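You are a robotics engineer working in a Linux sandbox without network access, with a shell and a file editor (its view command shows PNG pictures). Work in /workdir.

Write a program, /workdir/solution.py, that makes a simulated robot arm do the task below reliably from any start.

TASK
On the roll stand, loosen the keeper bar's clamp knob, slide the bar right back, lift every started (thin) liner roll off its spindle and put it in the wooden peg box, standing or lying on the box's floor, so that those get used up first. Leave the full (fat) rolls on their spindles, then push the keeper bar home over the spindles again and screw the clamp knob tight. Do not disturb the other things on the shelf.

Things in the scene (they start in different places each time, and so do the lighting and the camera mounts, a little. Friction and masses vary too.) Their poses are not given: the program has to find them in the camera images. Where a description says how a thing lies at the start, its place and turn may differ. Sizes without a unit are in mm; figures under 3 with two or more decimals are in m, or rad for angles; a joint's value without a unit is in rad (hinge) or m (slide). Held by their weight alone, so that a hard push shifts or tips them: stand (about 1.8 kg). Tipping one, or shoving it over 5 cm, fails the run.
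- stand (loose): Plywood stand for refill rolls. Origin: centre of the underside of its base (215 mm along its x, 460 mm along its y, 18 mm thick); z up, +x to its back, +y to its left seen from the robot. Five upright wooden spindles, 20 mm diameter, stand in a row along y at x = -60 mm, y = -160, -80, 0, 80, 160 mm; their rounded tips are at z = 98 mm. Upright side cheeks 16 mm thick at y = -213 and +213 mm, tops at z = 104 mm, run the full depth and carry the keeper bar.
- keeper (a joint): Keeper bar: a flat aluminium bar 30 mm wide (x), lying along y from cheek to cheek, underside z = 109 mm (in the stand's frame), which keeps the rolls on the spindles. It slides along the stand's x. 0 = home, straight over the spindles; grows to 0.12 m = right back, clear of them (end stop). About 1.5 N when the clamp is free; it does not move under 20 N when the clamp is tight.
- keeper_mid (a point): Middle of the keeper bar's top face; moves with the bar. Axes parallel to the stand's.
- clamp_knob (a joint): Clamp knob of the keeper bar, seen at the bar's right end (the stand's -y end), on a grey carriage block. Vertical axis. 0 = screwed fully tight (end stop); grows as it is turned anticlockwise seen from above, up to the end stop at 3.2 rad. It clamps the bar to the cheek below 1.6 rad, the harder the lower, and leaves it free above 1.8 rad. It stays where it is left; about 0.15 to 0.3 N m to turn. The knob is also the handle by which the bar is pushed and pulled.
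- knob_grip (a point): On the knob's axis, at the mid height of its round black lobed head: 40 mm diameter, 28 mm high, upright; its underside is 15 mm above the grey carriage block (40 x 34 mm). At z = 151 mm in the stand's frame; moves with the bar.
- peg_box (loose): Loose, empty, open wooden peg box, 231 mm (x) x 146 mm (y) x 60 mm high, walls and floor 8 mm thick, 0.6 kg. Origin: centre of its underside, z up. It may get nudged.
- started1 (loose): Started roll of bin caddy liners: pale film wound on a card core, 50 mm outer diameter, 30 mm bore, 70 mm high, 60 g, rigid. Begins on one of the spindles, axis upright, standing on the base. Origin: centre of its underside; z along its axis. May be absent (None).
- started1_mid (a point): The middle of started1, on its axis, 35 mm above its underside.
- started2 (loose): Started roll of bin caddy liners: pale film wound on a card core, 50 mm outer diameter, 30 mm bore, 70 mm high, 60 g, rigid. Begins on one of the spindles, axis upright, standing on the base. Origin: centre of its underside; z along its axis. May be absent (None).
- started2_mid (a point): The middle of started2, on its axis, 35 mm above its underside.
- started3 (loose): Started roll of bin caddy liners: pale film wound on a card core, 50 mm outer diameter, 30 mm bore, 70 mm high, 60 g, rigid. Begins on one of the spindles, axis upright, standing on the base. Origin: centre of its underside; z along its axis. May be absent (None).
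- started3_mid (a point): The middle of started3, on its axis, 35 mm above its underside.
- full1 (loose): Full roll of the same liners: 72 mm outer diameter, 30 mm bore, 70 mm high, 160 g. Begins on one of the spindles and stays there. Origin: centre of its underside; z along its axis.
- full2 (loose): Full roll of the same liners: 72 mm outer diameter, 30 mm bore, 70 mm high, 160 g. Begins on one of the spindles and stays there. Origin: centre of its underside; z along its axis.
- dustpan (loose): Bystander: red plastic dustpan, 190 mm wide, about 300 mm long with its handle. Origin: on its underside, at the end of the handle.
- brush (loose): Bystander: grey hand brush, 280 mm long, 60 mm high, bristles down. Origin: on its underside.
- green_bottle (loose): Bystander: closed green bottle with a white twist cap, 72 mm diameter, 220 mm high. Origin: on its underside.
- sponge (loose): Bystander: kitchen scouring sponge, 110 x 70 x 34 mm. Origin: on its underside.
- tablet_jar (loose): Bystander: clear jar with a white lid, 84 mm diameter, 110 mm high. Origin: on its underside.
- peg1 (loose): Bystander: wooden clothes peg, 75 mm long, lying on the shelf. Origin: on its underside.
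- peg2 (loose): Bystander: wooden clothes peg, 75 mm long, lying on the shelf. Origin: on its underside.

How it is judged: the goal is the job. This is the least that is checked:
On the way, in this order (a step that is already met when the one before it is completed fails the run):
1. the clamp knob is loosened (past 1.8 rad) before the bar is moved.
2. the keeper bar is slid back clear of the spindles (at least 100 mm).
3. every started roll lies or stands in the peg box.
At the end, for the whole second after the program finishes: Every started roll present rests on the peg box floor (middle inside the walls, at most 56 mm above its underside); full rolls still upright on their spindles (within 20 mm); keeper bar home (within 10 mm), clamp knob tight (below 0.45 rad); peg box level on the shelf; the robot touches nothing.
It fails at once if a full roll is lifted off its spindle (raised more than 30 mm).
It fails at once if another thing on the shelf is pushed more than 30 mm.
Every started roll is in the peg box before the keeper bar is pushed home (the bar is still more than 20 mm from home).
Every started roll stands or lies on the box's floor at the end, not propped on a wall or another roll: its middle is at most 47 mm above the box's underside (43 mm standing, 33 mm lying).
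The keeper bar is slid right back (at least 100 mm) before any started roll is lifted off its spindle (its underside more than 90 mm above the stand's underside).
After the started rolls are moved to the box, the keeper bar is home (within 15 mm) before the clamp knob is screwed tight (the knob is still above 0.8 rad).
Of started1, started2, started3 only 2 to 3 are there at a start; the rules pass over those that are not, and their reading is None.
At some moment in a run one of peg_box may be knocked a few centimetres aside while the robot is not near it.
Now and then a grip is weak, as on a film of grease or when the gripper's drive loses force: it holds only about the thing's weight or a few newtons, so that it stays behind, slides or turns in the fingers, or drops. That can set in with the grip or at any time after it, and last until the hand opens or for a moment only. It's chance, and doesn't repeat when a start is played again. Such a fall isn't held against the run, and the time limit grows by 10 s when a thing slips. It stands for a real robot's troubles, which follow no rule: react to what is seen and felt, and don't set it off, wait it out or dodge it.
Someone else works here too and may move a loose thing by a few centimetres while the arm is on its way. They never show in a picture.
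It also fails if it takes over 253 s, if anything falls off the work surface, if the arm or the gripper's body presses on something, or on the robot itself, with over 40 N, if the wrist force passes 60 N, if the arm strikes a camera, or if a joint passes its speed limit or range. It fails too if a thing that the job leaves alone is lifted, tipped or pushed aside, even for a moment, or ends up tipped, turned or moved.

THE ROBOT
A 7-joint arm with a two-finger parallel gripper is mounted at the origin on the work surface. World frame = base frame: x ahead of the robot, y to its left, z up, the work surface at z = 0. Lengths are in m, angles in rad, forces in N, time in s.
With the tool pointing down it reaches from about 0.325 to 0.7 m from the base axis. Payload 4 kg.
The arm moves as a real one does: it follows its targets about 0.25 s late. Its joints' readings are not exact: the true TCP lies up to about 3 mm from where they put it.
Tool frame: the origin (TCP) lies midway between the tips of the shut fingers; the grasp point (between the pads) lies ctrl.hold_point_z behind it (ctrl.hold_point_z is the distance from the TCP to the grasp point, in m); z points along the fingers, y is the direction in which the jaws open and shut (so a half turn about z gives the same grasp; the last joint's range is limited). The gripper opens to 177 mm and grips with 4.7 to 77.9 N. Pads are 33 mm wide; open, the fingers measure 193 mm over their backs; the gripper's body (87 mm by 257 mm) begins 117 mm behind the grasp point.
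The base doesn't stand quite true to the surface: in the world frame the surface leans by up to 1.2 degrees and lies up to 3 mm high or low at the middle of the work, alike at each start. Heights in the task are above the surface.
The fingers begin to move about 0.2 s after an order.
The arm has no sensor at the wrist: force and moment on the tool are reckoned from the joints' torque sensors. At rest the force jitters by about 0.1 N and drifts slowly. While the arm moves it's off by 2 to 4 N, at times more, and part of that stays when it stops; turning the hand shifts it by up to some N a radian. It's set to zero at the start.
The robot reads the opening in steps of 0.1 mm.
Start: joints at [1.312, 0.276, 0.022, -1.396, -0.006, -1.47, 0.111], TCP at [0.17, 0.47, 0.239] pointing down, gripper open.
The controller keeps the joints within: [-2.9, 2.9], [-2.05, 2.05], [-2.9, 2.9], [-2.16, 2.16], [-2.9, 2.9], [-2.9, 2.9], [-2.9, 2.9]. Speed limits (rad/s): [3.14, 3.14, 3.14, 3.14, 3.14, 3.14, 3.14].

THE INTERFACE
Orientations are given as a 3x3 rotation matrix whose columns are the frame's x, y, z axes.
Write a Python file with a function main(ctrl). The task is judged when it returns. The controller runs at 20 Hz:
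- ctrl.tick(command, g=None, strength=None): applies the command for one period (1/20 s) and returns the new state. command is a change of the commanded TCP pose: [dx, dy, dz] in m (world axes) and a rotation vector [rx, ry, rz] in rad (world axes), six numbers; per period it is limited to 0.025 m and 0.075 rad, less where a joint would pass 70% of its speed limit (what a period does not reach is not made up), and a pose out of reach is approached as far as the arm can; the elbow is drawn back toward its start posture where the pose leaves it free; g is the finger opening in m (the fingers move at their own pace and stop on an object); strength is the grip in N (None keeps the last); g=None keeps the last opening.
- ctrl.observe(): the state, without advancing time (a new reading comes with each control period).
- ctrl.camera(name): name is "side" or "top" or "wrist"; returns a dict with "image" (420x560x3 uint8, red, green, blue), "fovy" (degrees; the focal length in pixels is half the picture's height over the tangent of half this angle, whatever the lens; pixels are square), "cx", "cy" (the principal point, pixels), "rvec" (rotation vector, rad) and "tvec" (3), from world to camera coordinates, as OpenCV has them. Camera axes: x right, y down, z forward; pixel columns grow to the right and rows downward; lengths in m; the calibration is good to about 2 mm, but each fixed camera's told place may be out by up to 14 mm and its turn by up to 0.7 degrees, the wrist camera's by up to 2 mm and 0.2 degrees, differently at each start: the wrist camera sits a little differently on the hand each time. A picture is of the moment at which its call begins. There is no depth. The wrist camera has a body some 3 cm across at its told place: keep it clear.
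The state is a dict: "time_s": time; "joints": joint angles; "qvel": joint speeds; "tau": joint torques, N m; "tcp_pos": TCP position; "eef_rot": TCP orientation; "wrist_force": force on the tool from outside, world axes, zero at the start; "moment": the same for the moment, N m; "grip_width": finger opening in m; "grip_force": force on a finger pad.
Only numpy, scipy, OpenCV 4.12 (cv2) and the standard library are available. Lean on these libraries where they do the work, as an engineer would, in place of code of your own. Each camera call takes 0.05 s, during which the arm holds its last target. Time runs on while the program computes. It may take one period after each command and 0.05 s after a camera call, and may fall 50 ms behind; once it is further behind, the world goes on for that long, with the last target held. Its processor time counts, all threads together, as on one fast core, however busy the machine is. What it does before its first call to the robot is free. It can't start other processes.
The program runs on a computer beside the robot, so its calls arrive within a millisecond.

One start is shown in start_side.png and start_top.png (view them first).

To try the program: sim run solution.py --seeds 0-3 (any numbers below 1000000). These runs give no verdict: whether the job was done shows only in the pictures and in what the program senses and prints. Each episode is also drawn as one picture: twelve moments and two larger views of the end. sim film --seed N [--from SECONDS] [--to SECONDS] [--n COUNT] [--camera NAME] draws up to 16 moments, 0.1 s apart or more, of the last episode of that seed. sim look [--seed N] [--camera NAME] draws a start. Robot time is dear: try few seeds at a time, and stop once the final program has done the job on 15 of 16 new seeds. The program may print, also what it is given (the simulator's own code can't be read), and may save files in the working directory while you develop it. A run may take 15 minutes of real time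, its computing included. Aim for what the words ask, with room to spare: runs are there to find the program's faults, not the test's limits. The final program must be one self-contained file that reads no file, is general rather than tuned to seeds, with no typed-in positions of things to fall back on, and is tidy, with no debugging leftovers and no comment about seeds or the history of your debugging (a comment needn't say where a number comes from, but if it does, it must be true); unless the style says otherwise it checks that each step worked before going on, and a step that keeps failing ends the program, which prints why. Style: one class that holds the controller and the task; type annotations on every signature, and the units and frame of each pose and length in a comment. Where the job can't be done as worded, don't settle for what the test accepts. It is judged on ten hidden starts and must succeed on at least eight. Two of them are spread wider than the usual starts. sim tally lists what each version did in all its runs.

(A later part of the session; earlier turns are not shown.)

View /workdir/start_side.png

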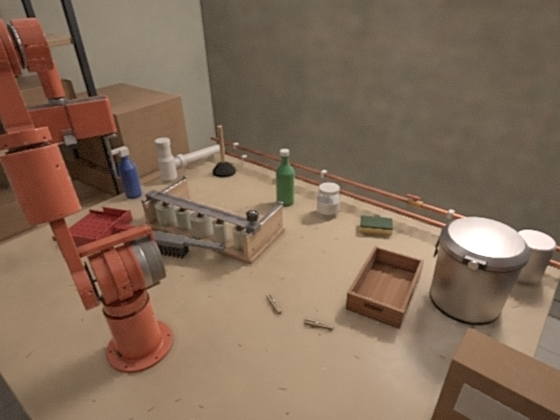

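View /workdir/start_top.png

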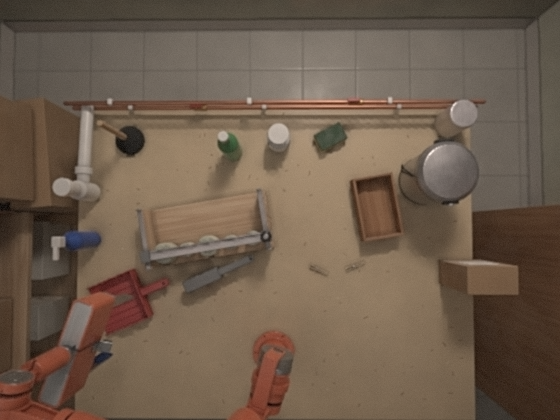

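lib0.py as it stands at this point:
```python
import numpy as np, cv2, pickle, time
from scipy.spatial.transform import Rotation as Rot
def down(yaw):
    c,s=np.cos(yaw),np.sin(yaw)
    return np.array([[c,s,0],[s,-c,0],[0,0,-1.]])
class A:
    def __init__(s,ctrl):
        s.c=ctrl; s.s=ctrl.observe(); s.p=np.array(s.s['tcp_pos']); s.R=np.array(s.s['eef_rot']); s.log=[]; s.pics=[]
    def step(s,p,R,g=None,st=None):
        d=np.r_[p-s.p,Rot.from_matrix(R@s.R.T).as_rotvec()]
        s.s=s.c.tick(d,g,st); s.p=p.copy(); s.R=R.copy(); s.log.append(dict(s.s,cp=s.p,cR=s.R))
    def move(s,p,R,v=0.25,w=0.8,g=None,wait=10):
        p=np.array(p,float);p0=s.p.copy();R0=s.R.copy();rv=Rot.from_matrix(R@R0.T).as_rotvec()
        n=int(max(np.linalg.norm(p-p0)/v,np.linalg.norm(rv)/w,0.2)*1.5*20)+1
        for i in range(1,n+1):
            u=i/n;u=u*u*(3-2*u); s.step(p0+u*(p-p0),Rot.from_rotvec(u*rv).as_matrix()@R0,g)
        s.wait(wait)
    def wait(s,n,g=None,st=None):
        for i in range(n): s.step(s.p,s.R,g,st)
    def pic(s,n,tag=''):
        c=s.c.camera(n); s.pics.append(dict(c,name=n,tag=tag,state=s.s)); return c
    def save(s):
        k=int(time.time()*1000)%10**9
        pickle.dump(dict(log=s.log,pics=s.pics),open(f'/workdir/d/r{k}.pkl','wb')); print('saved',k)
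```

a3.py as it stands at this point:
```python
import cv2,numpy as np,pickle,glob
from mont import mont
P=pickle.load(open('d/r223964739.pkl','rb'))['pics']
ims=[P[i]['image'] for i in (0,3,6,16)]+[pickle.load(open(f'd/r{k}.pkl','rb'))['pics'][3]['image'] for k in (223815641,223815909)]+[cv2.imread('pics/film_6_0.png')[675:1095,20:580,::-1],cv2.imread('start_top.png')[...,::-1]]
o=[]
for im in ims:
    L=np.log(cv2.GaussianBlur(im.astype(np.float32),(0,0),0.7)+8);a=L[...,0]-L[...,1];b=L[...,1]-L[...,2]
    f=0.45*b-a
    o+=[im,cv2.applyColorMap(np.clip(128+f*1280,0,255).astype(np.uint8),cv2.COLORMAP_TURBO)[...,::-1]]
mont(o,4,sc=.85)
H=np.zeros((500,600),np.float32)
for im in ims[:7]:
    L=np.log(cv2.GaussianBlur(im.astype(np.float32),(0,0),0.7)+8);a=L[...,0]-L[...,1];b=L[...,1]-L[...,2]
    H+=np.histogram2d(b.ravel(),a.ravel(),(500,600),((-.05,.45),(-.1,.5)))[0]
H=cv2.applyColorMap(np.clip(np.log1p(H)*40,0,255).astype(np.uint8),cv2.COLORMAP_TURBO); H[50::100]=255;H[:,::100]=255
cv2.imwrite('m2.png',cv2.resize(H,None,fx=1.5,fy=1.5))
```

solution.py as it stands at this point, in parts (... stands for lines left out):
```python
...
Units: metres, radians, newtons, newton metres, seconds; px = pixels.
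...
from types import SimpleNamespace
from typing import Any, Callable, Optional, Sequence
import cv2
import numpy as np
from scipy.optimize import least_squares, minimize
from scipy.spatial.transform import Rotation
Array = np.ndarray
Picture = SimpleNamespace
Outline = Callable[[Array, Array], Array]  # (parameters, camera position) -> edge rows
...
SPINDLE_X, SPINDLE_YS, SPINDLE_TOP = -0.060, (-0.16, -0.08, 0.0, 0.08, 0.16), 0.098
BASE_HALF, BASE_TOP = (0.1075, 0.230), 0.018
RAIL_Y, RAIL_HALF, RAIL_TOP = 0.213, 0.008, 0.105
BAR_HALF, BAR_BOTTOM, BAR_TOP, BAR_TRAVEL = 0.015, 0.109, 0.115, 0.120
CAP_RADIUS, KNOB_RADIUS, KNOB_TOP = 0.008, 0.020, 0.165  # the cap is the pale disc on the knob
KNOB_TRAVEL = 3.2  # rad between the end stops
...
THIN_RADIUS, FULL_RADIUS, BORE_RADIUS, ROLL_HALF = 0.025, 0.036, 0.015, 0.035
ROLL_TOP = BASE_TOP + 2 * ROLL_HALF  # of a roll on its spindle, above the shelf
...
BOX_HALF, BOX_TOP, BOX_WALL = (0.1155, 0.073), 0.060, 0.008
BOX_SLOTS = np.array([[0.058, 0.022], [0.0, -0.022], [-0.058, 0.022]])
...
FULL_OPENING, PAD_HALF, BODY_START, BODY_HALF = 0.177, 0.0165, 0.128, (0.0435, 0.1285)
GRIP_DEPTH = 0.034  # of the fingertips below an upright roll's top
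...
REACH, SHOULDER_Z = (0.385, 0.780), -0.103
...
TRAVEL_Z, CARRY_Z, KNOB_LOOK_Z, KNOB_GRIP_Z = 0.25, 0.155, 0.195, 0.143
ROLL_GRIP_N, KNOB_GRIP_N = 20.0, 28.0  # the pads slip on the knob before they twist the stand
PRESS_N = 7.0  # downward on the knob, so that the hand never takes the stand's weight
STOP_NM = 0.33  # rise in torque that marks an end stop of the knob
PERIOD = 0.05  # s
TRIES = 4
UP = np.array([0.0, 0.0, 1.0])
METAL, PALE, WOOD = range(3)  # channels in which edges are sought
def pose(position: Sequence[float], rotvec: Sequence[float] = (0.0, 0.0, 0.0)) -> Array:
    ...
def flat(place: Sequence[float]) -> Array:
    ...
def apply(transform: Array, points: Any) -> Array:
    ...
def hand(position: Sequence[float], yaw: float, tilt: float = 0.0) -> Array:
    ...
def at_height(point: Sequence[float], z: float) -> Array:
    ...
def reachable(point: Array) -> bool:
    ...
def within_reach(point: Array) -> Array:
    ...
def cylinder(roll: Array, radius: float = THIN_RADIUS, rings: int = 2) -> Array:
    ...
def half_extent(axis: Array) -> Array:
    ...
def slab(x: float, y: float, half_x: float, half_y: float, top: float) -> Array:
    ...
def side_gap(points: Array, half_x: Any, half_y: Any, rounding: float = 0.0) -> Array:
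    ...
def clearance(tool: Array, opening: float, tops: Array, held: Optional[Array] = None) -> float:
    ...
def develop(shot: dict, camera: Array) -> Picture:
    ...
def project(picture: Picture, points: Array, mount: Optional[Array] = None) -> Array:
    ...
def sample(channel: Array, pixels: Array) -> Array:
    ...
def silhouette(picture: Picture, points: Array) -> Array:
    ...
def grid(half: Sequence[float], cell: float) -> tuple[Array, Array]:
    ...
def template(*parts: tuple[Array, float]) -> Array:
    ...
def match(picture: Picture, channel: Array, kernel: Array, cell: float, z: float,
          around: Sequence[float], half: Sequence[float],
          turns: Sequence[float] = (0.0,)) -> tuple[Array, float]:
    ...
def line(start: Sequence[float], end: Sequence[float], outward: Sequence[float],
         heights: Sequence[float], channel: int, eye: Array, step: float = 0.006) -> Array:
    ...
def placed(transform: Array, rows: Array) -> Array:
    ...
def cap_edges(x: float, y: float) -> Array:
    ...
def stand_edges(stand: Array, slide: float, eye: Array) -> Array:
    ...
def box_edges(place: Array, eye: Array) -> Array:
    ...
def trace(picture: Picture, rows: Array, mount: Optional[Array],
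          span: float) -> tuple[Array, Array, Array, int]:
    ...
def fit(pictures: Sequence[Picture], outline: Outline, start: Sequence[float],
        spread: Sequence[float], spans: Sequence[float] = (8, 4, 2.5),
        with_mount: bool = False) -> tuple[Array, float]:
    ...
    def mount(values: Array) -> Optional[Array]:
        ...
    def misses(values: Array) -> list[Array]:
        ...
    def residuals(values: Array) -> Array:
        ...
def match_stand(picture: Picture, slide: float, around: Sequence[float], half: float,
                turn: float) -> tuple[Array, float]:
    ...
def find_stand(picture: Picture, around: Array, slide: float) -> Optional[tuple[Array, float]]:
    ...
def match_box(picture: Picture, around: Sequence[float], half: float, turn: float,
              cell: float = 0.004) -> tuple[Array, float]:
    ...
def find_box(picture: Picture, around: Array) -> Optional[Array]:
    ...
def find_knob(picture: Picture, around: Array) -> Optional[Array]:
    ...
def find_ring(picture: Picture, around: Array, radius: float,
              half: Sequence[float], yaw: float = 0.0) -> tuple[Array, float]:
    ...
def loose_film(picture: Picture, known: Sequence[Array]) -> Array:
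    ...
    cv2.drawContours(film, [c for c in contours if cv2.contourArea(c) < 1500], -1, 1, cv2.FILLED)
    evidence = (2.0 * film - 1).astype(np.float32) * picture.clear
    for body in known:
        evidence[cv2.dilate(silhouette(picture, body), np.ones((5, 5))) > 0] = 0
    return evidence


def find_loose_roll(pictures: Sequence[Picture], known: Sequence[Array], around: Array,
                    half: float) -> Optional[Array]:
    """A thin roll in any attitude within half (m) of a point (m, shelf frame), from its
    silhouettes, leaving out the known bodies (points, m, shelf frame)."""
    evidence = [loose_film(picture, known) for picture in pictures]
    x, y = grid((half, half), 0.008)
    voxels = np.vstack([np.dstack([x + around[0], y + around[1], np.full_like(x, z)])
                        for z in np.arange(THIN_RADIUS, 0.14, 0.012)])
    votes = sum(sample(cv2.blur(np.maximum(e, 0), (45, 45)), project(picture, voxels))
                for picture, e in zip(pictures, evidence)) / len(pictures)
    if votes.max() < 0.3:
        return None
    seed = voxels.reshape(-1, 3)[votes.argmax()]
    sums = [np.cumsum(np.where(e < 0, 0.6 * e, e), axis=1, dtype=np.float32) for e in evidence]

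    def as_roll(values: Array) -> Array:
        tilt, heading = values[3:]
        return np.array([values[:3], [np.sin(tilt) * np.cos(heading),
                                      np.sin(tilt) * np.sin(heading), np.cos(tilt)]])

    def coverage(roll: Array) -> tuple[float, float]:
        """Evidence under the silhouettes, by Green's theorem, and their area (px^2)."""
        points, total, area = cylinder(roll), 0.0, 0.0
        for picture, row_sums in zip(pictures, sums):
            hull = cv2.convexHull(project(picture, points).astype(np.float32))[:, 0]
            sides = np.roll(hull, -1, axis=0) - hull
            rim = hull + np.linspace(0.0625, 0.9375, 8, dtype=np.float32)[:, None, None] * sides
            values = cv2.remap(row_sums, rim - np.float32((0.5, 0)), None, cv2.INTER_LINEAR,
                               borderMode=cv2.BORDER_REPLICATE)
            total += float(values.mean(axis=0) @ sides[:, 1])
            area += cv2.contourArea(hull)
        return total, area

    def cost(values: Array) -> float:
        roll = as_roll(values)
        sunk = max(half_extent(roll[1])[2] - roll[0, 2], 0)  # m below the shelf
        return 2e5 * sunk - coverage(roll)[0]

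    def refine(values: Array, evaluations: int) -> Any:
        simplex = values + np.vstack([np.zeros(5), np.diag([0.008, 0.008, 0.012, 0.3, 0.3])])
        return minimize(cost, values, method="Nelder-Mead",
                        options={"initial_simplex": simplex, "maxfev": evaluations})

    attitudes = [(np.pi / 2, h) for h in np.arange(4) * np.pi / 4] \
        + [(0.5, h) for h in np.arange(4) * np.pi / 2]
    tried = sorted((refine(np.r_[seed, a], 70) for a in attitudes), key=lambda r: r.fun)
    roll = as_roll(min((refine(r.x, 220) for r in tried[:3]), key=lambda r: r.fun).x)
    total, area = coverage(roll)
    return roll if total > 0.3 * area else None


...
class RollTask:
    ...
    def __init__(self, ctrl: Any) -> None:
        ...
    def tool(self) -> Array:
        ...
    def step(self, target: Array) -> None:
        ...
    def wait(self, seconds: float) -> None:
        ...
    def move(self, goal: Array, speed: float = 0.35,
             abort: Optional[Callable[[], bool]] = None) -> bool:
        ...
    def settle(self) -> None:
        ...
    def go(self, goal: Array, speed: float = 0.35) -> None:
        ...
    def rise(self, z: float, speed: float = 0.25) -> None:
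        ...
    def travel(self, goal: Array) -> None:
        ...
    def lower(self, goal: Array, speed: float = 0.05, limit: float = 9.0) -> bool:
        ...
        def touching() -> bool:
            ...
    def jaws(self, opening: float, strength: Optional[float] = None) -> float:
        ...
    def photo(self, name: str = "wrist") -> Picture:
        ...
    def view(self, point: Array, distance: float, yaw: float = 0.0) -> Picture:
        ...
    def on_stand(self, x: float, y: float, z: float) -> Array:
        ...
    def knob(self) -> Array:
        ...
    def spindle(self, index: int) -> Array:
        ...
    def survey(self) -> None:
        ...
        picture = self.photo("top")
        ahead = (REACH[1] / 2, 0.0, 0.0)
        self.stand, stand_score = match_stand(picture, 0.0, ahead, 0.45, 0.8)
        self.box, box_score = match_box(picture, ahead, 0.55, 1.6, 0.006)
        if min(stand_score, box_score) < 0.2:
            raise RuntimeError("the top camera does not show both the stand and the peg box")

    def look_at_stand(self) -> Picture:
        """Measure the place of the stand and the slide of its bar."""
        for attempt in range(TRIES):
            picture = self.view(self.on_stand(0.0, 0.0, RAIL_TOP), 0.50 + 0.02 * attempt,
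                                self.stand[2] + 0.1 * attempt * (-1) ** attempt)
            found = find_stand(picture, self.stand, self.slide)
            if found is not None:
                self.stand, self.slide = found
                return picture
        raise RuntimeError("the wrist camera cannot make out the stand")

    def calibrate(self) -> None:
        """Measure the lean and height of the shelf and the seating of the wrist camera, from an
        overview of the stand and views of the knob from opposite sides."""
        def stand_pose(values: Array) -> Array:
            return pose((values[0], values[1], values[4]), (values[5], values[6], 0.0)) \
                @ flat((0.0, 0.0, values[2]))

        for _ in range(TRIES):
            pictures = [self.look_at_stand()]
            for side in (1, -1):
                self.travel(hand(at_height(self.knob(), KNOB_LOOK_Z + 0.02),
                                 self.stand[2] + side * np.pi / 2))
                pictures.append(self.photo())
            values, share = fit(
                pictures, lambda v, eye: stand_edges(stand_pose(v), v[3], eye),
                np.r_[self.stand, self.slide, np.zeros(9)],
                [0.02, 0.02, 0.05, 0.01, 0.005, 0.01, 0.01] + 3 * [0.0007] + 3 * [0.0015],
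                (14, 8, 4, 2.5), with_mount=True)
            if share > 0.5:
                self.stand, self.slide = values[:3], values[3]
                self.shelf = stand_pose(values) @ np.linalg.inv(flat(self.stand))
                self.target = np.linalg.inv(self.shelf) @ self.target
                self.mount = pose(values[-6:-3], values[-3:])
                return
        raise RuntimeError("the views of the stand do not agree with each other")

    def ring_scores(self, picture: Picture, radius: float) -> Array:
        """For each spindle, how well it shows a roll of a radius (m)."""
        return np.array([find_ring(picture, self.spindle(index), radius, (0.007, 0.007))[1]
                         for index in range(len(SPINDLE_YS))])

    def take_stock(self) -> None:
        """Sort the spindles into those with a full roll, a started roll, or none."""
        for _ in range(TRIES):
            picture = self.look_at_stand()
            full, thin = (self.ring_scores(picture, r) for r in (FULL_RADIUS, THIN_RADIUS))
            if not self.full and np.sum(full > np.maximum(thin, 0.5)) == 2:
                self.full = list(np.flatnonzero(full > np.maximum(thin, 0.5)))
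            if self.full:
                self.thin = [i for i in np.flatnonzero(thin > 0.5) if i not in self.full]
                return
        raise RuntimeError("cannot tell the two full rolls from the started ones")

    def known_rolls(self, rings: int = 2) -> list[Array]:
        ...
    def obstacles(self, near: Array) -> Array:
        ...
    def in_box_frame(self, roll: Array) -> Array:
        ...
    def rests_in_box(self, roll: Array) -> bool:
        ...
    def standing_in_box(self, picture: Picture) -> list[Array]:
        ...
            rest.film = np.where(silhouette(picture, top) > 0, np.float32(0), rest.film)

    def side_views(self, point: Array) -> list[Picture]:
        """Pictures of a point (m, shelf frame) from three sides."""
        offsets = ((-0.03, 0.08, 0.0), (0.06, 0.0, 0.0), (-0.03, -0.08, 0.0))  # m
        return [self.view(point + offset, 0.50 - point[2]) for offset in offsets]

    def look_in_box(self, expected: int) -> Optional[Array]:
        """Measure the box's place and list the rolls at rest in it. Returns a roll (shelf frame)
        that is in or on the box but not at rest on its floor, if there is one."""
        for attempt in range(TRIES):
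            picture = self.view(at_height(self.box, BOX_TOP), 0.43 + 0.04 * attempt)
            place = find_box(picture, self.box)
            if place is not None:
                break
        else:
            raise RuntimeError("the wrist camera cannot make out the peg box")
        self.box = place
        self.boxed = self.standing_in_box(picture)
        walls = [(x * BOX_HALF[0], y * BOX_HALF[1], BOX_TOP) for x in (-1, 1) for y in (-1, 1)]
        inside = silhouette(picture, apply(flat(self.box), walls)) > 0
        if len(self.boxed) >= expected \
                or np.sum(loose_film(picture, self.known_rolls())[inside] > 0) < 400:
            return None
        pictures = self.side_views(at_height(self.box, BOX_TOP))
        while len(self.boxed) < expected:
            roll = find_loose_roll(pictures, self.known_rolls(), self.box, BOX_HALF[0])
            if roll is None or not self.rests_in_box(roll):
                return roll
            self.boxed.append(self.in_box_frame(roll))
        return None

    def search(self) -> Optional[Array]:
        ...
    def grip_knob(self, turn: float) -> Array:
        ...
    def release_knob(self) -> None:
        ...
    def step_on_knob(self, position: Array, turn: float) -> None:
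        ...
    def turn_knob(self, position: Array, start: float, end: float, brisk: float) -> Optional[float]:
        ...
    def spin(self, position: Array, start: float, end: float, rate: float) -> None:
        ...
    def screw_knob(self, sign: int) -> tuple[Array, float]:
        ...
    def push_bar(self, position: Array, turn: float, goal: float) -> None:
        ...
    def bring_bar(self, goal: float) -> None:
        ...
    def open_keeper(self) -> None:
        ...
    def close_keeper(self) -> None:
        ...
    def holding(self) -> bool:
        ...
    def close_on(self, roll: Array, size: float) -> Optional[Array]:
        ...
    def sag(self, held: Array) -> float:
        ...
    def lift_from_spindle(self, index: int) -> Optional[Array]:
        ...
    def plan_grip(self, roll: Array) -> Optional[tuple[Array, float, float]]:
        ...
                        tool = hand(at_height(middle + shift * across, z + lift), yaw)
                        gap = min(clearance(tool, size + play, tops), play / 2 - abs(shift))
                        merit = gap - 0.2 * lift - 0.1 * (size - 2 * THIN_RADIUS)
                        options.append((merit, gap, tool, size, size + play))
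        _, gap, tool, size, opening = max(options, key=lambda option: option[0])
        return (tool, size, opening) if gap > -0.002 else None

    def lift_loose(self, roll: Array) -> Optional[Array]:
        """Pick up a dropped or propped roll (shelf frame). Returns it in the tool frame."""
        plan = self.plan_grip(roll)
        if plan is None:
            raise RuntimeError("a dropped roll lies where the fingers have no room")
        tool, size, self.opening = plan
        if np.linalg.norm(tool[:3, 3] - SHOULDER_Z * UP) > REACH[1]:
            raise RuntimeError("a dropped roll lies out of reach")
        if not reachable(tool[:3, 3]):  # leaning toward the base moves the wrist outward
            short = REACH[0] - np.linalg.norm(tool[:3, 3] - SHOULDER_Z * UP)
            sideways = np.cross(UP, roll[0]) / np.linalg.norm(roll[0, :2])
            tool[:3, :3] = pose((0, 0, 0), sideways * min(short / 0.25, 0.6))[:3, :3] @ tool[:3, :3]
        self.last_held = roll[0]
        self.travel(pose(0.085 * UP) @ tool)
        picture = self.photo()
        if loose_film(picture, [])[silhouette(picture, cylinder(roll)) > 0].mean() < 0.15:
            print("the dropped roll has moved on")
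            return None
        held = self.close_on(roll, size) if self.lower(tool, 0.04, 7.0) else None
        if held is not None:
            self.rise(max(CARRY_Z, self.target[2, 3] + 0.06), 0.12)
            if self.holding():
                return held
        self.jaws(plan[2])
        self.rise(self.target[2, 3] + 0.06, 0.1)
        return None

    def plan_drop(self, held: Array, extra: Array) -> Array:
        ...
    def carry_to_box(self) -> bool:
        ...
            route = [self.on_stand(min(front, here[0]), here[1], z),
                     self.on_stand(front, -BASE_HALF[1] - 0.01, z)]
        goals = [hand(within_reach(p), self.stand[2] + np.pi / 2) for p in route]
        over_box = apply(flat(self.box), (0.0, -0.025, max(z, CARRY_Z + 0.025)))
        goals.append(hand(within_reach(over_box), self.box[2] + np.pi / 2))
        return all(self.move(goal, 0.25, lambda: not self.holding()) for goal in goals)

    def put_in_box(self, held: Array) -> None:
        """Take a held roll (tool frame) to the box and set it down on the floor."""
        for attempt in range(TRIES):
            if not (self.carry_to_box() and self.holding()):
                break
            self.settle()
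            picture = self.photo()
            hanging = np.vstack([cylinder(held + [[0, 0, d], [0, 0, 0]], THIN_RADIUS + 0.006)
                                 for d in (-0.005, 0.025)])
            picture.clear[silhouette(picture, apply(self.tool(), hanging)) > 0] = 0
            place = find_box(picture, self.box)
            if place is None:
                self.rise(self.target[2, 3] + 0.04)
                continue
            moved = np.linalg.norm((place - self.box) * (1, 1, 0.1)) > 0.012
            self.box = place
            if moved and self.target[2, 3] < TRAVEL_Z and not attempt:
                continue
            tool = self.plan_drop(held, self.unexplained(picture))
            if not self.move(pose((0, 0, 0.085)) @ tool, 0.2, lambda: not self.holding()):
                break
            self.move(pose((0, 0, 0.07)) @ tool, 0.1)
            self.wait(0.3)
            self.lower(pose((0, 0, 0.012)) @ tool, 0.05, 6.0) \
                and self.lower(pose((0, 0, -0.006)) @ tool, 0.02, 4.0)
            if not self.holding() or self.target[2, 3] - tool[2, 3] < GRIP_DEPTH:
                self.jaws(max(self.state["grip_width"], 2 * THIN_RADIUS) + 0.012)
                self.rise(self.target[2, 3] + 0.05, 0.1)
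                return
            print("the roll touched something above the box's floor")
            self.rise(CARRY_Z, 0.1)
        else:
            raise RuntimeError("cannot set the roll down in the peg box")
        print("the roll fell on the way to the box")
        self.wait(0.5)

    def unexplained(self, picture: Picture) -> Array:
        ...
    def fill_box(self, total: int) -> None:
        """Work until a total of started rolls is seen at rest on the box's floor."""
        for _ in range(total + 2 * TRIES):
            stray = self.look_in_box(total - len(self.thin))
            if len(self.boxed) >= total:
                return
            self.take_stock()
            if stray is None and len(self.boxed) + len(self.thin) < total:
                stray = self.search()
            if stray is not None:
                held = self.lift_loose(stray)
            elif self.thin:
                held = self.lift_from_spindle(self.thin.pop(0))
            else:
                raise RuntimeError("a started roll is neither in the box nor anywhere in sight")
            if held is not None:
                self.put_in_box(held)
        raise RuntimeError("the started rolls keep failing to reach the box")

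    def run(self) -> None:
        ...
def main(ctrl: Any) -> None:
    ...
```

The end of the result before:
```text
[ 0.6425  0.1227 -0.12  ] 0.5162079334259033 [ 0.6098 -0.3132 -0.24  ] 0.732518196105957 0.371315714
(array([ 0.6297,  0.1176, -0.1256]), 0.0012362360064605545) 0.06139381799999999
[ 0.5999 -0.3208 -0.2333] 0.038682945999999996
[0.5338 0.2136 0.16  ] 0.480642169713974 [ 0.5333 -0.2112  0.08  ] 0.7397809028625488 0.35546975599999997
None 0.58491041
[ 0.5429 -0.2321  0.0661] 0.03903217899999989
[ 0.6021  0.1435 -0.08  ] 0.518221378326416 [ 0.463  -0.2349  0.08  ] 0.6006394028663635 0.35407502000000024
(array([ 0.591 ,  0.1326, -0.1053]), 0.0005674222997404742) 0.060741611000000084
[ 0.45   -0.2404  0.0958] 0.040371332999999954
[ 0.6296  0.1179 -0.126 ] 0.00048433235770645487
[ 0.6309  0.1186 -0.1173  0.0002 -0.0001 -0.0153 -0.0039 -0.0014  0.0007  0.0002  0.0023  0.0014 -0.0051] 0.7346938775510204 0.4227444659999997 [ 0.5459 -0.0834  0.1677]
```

```bash
cd /workdir; cat > harness.py <<'E'

# ---------------- development harness
import pickle, time, traceback
def main(ctrl):
    np.set_printoptions(precision=4,suppress=True,linewidth=200)
    G=globals(); pics=[]; log=[]; T={}
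    class C:
        def __init__(s): s.n=0; s.held=None; s.k=-1; s.until=-1
        def observe(s): return ctrl.observe()
        def camera(s,n): return ctrl.camera(n)
        def tick(s,c,g=None,st=None):
            t=T['t'].state['time_s']; w=T['t'].state['grip_width']
            if g==0 and .046<w<.054 and T['t'].state['grip_force']>5:
                if s.held is None: s.held=t; s.k+=1
                if s.k in DROPS and t-s.held>DROPS[s.k]: s.until=t+.45; del DROPS[s.k]; print('** test drop at',t,T['t'].state['tcp_pos'])
            elif g: s.held=None
            if t<s.until and g==0: g=.058
            r=ctrl.tick(c,g,st); log.append((r['time_s'],*r['wrist_force'],r['tau'][6],r['joints'][6],*r['tcp_pos'],r['grip_width'],T['t'].press_lift,T['t'].free_force)); return r
    def fmt(x):
        if isinstance(x,np.ndarray): return str(x.ravel() if x.shape!=(4,4) else x[:3,3])
        if isinstance(x,(tuple,list)): return '('+', '.join(fmt(i) for i in x)+')'
        if isinstance(x,float): return '%.4f'%x
        return 'pic' if isinstance(x,Picture) else str(x)
    def wrap(f,name,extra=None):
        def g(*a,**k):
            r=f(*a,**k); print('%6.1f %s -> %s %s'%(T['t'].state['time_s'],name,fmt(r),fmt(extra()) if extra else '')); return r
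        return g
    t=T['t']=RollTask(C())
    for n in VERB_F: G[n]=wrap(G[n],n)
    ex=dict(calibrate=lambda:(t.stand,t.shelf[2],t.mount[:3,3]),look_at_stand=lambda:(t.stand,t.slide),look_in_box=lambda:(t.box,t.boxed),take_stock=lambda:([int(i) for i in t.full],[int(i) for i in t.thin]),survey=lambda:(t.stand,t.box))
    for n in VERB_M: setattr(t,n,wrap(getattr(t,n),n,ex.get(n)))
    cam=ctrl.camera; ph=t.photo; last={}
    def camera(n): last['s']=cam(n); return last['s']
    t.ctrl.camera=camera
    def photo(n='wrist'):
        p=ph(n); pics.append(dict(last['s'],cam=p.camera,clear=p.clear.astype(np.uint8),t=t.state['time_s'],tool=t.tool(),stand=t.stand.copy(),box=t.box.copy(),slide=t.slide,full=list(t.full),thin=list(t.thin),boxed=list(t.boxed))); return p
    t.photo=photo
    try: t.run()
    except RuntimeError as e: print('stopped:',e)
    except Exception: print(traceback.format_exc())
    finally:
        k=int(time.time()*1000)%10**9; pickle.dump(dict(pics=pics,log=np.array(log)),open(f'/workdir/d/r{k}.pkl','wb')); print('saved',k)
E
cat > mk.sh <<'E'
#!/bin/bash
# mk.sh out.py "DROPS dict"
cat solution.py harness.py > $1
cat >> $1 <<EE
DROPS=${2:-{\}}
VERB_F=['find_knob','find_loose_roll']
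VERB_M=['survey','calibrate','look_at_stand','look_in_box','take_stock','ring_scores','turn_knob','sag','plan_drop','plan_grip','search','lift_loose','put_in_box']
EE
E
chmod +x mk.sh; ./mk.sh dev.py; tail -3 dev.py
cat > mont.py <<'E'
import cv2,numpy as np,pickle,glob,sys
def mont(ims,n=4,f='m.png',sc=1):
    ims=list(ims)
    while len(ims)%n: ims.append(ims[0]*0)
    m=np.vstack([np.hstack(ims[i:i+n]) for i in range(0,len(ims),n)])[...,::-1]
    cv2.imwrite(f,cv2.resize(m,None,fx=sc,fy=sc,interpolation=cv2.INTER_AREA))
def load(k=None): return pickle.load(open(f'd/r{k}.pkl' if k else sorted(glob.glob('d/r*.pkl'))[-1],'rb'))
if __name__=='__main__':
    d=load(sys.argv[1] if len(sys.argv)>1 else None); P=d['pics']
    if len(sys.argv)>2: P=[p for p in P if float(sys.argv[2])<=p['t']<=float(sys.argv[3])]
    o=[]
    for p in P:
        im=p['image'].copy(); cv2.drawContours(im,cv2.findContours(p['clear'],1,1)[0],-1,(255,0,255),1); cv2.putText(im,'%.1f'%p['t'],(5,30),0,1,(255,255,0),2); o.append(im)
    n=6 if len(o)>16 else 4 if len(o)>6 else 3
    mont(o,n,sc=min(1,1900/560/n))
E
time sim run dev.py --seeds 0; python3 mont.py
```

View /workdir/m.png

```text
DROPS={}
VERB_F=['find_knob','find_loose_roll']
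VERB_M=['survey','calibrate','look_at_stand','look_in_box','take_stock','ring_scores','turn_knob','sag','plan_drop','plan_grip','search','lift_loose','put_in_box']
seed 0: ran (158.44 s, 1.09 s of it while the program computed)
  peaks (forces smoothed over 0.04 s; joint_speed as a share of its limit): {'wrist_N': 16.9, 'joint_speed': 0.61}; upsets: ['peg_box knocked at 43.5 s']
  printed:
       0.0 survey -> None ([ 0.6425  0.1227 -0.12  ], [ 0.6098 -0.3132 -0.24  ])
       3.7 look_at_stand -> pic ([ 0.6298  0.1182 -0.1224], 0.0009)
      11.6 calibrate -> None ([ 0.6313  0.1179 -0.121 ], [ 0.005  -0.0183  0.9998 -0.002 ], [-0.0017  0.0004  0.0009])
      13.5 find_knob -> [ 0.5466 -0.0862  0.165 ] 
      24.0 turn_knob -> 1.5113 
      26.4 turn_knob -> 1.5413 
      34.3 look_at_stand -> pic ([ 0.6314  0.1181 -0.1215], 0.1208)
      34.7 look_at_stand -> pic ([ 0.6313  0.1183 -0.123 ], 0.1213)
      34.7 ring_scores -> [0.8998 0.0925 0.9829 0.1128 0.1793] 
      34.7 ring_scores -> [0.5012 0.8805 0.5105 0.8544 0.8275] 
      34.7 take_stock -> None ((0, 2), (1, 3, 4))
      37.9 look_in_box -> None ([ 0.6014 -0.3208 -0.2237], ())
      41.0 look_at_stand -> pic ([ 0.6313  0.1181 -0.1215], 0.1204)
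      41.0 ring_scores -> [0.8973 0.0949 0.9822 0.1131 0.1818] 
      41.0 ring_scores -> [0.5079 0.8871 0.5093 0.8526 0.8315] 
      41.0 take_stock -> None ((0, 2), (1, 3, 4))
      48.9 sag -> 0.0020 
      55.2 plan_drop -> [ 0.6122 -0.3932  0.0451] 
      60.8 put_in_box -> None 
      63.9 look_in_box -> None ([ 0.6173 -0.3718 -0.2266], ([-0.001 -0.021  0.043  0.     0.     1.   ]))
      67.1 look_at_stand -> pic ([ 0.6317  0.1182 -0.1221], 0.1206)
      67.1 ring_scores -> [0.9065 0.0489 0.9816 0.1182 0.1796] 
      67.1 ring_scores -> [0.5092 0.     0.513  0.8512 0.831 ] 
      67.1 take_stock -> None ((0, 2), (3, 4))
      76.5 sag -> 0.0000 
      81.8 plan_drop -> [ 0.571  -0.3272  0.0441] 
      87.7 put_in_box -> None 
      91.5 look_in_box -> None ([ 0.6172 -0.3717 -0.2271], ([-0.055  0.033  0.043  0.     0.     1.   ], [-0.001 -0.021  0.043  0.     0.     1.   ]))
      94.7 look_at_stand -> pic ([ 0.6314  0.1181 -0.1229], 0.1211)
      94.7 ring_scores -> [ 0.9074  0.0496  0.9802 -0.0005  0.1069] 
      94.7 ring_scores -> [0.5007 0.     0.5106 0.     0.8682] 
      94.7 take_stock -> None ((0, 2), (4))
     102.7 sag -> 0.0000 
     108.3 plan_drop -> [ 0.6459 -0.3447  0.0439] 
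     114.2 put_in_box -> None 
     117.4 look_in_box -> None ([ 0.6175 -0.3718 -0.2269], ([-0.056  0.033  0.043  0.     0.     1.   ], [-0.001 -0.02   0.043  0.     0.     1.   ], [0.021 0.033 0.043 0.    0.    1.   ]))
     120.7 look_at_stand -> pic ([ 0.6316  0.1181 -0.1212], 0.1202)
     125.4 find_knob -> [ 0.6647 -0.1     0.165 ] 
     135.9 look_at_stand -> pic ([ 0.6312  0.1184 -0.1196], 0.0025)
     138.6 find_knob -> [ 0.5486 -0.0868  0.165 ] 
     146.8 turn_knob -> -1.4765 
     149.1 turn_knob -> -1.5066 
     153.8 look_at_stand -> pic ([ 0.6314  0.1182 -0.122 ], 0.0030)
     157.1 look_in_box -> None ([ 0.6173 -0.3717 -0.2262], ([-0.056  0.034  0.043  0.     0.     1.   ], [-0.001 -0.02   0.043  0.     0.     1.   ], [0.021 0.033 0.043 0.    0.    1.   ]))
    done: 3 started rolls are in the box, the bar is home and clamped
    saved 224839167
seed 0 drawn, picture: /workdir/pics/film_7_0.png
1 run

real	3m1.509s
user	0m0.031s
sys	0m0.004s
```

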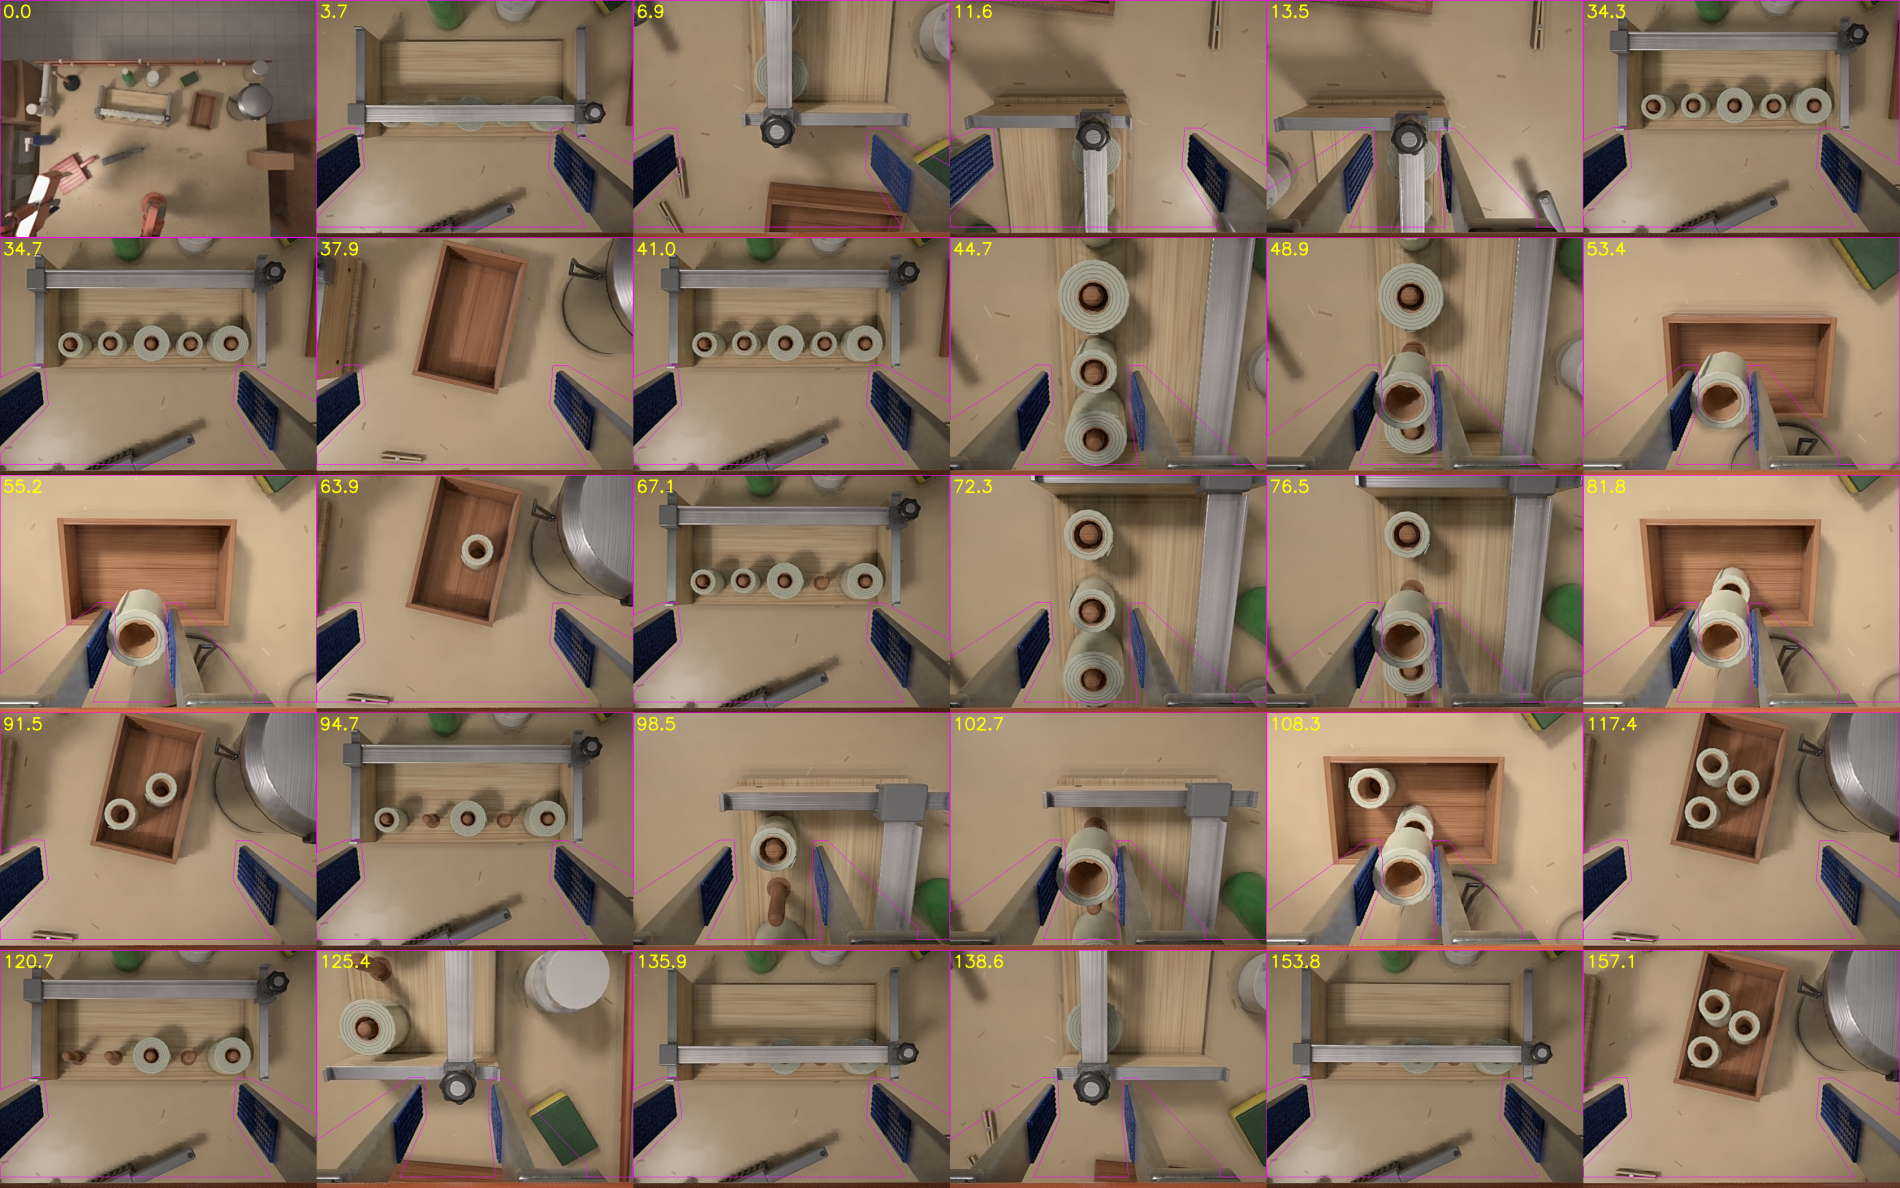

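```bash
cd /workdir; cat > plot.py <<'E'
import sys,cv2,numpy as np
from mont import load
L=load(sys.argv[1])['log']; rows=[]
for t0,t1 in zip(sys.argv[2::2],sys.argv[3::2]):
    t0=float(t0);t1=float(t1); l=L[(L[:,0]>t0)&(L[:,0]<t1)]; im=np.full((400,1700,3),255,np.uint8)
    for v in range(-20,21,5): cv2.line(im,(0,200-v*9),(1700,200-v*9),(220,220,220)); cv2.putText(im,str(v),(0,200-v*9),0,.4,(0,0,0))
    for t in range(int(t0),int(t1)+1): x=int((t-t0)/(t1-t0)*1700); cv2.line(im,(x,0),(x,400),(235,235,235)); cv2.putText(im,str(t),(x,395),0,.4,(0,0,0))
    for y,c in ((l[:,1],(180,180,255)),(l[:,2],(160,230,160)),(l[:,3],(255,0,0)),(l[:,4]*10,(0,0,0)),(l[:,10]*3000,(255,0,255)),(l[:,8]*100,(0,160,255))):
        cv2.polylines(im,[np.c_[(l[:,0]-t0)/(t1-t0)*1700,200-9*y].astype(np.int32)],False,c,1,cv2.LINE_AA)
    rows.append(im)
cv2.imwrite('m2.png',np.vstack(rows))
E
python3 plot.py 224839167 13 33 125 152 44 62
```

View /workdir/m2.png

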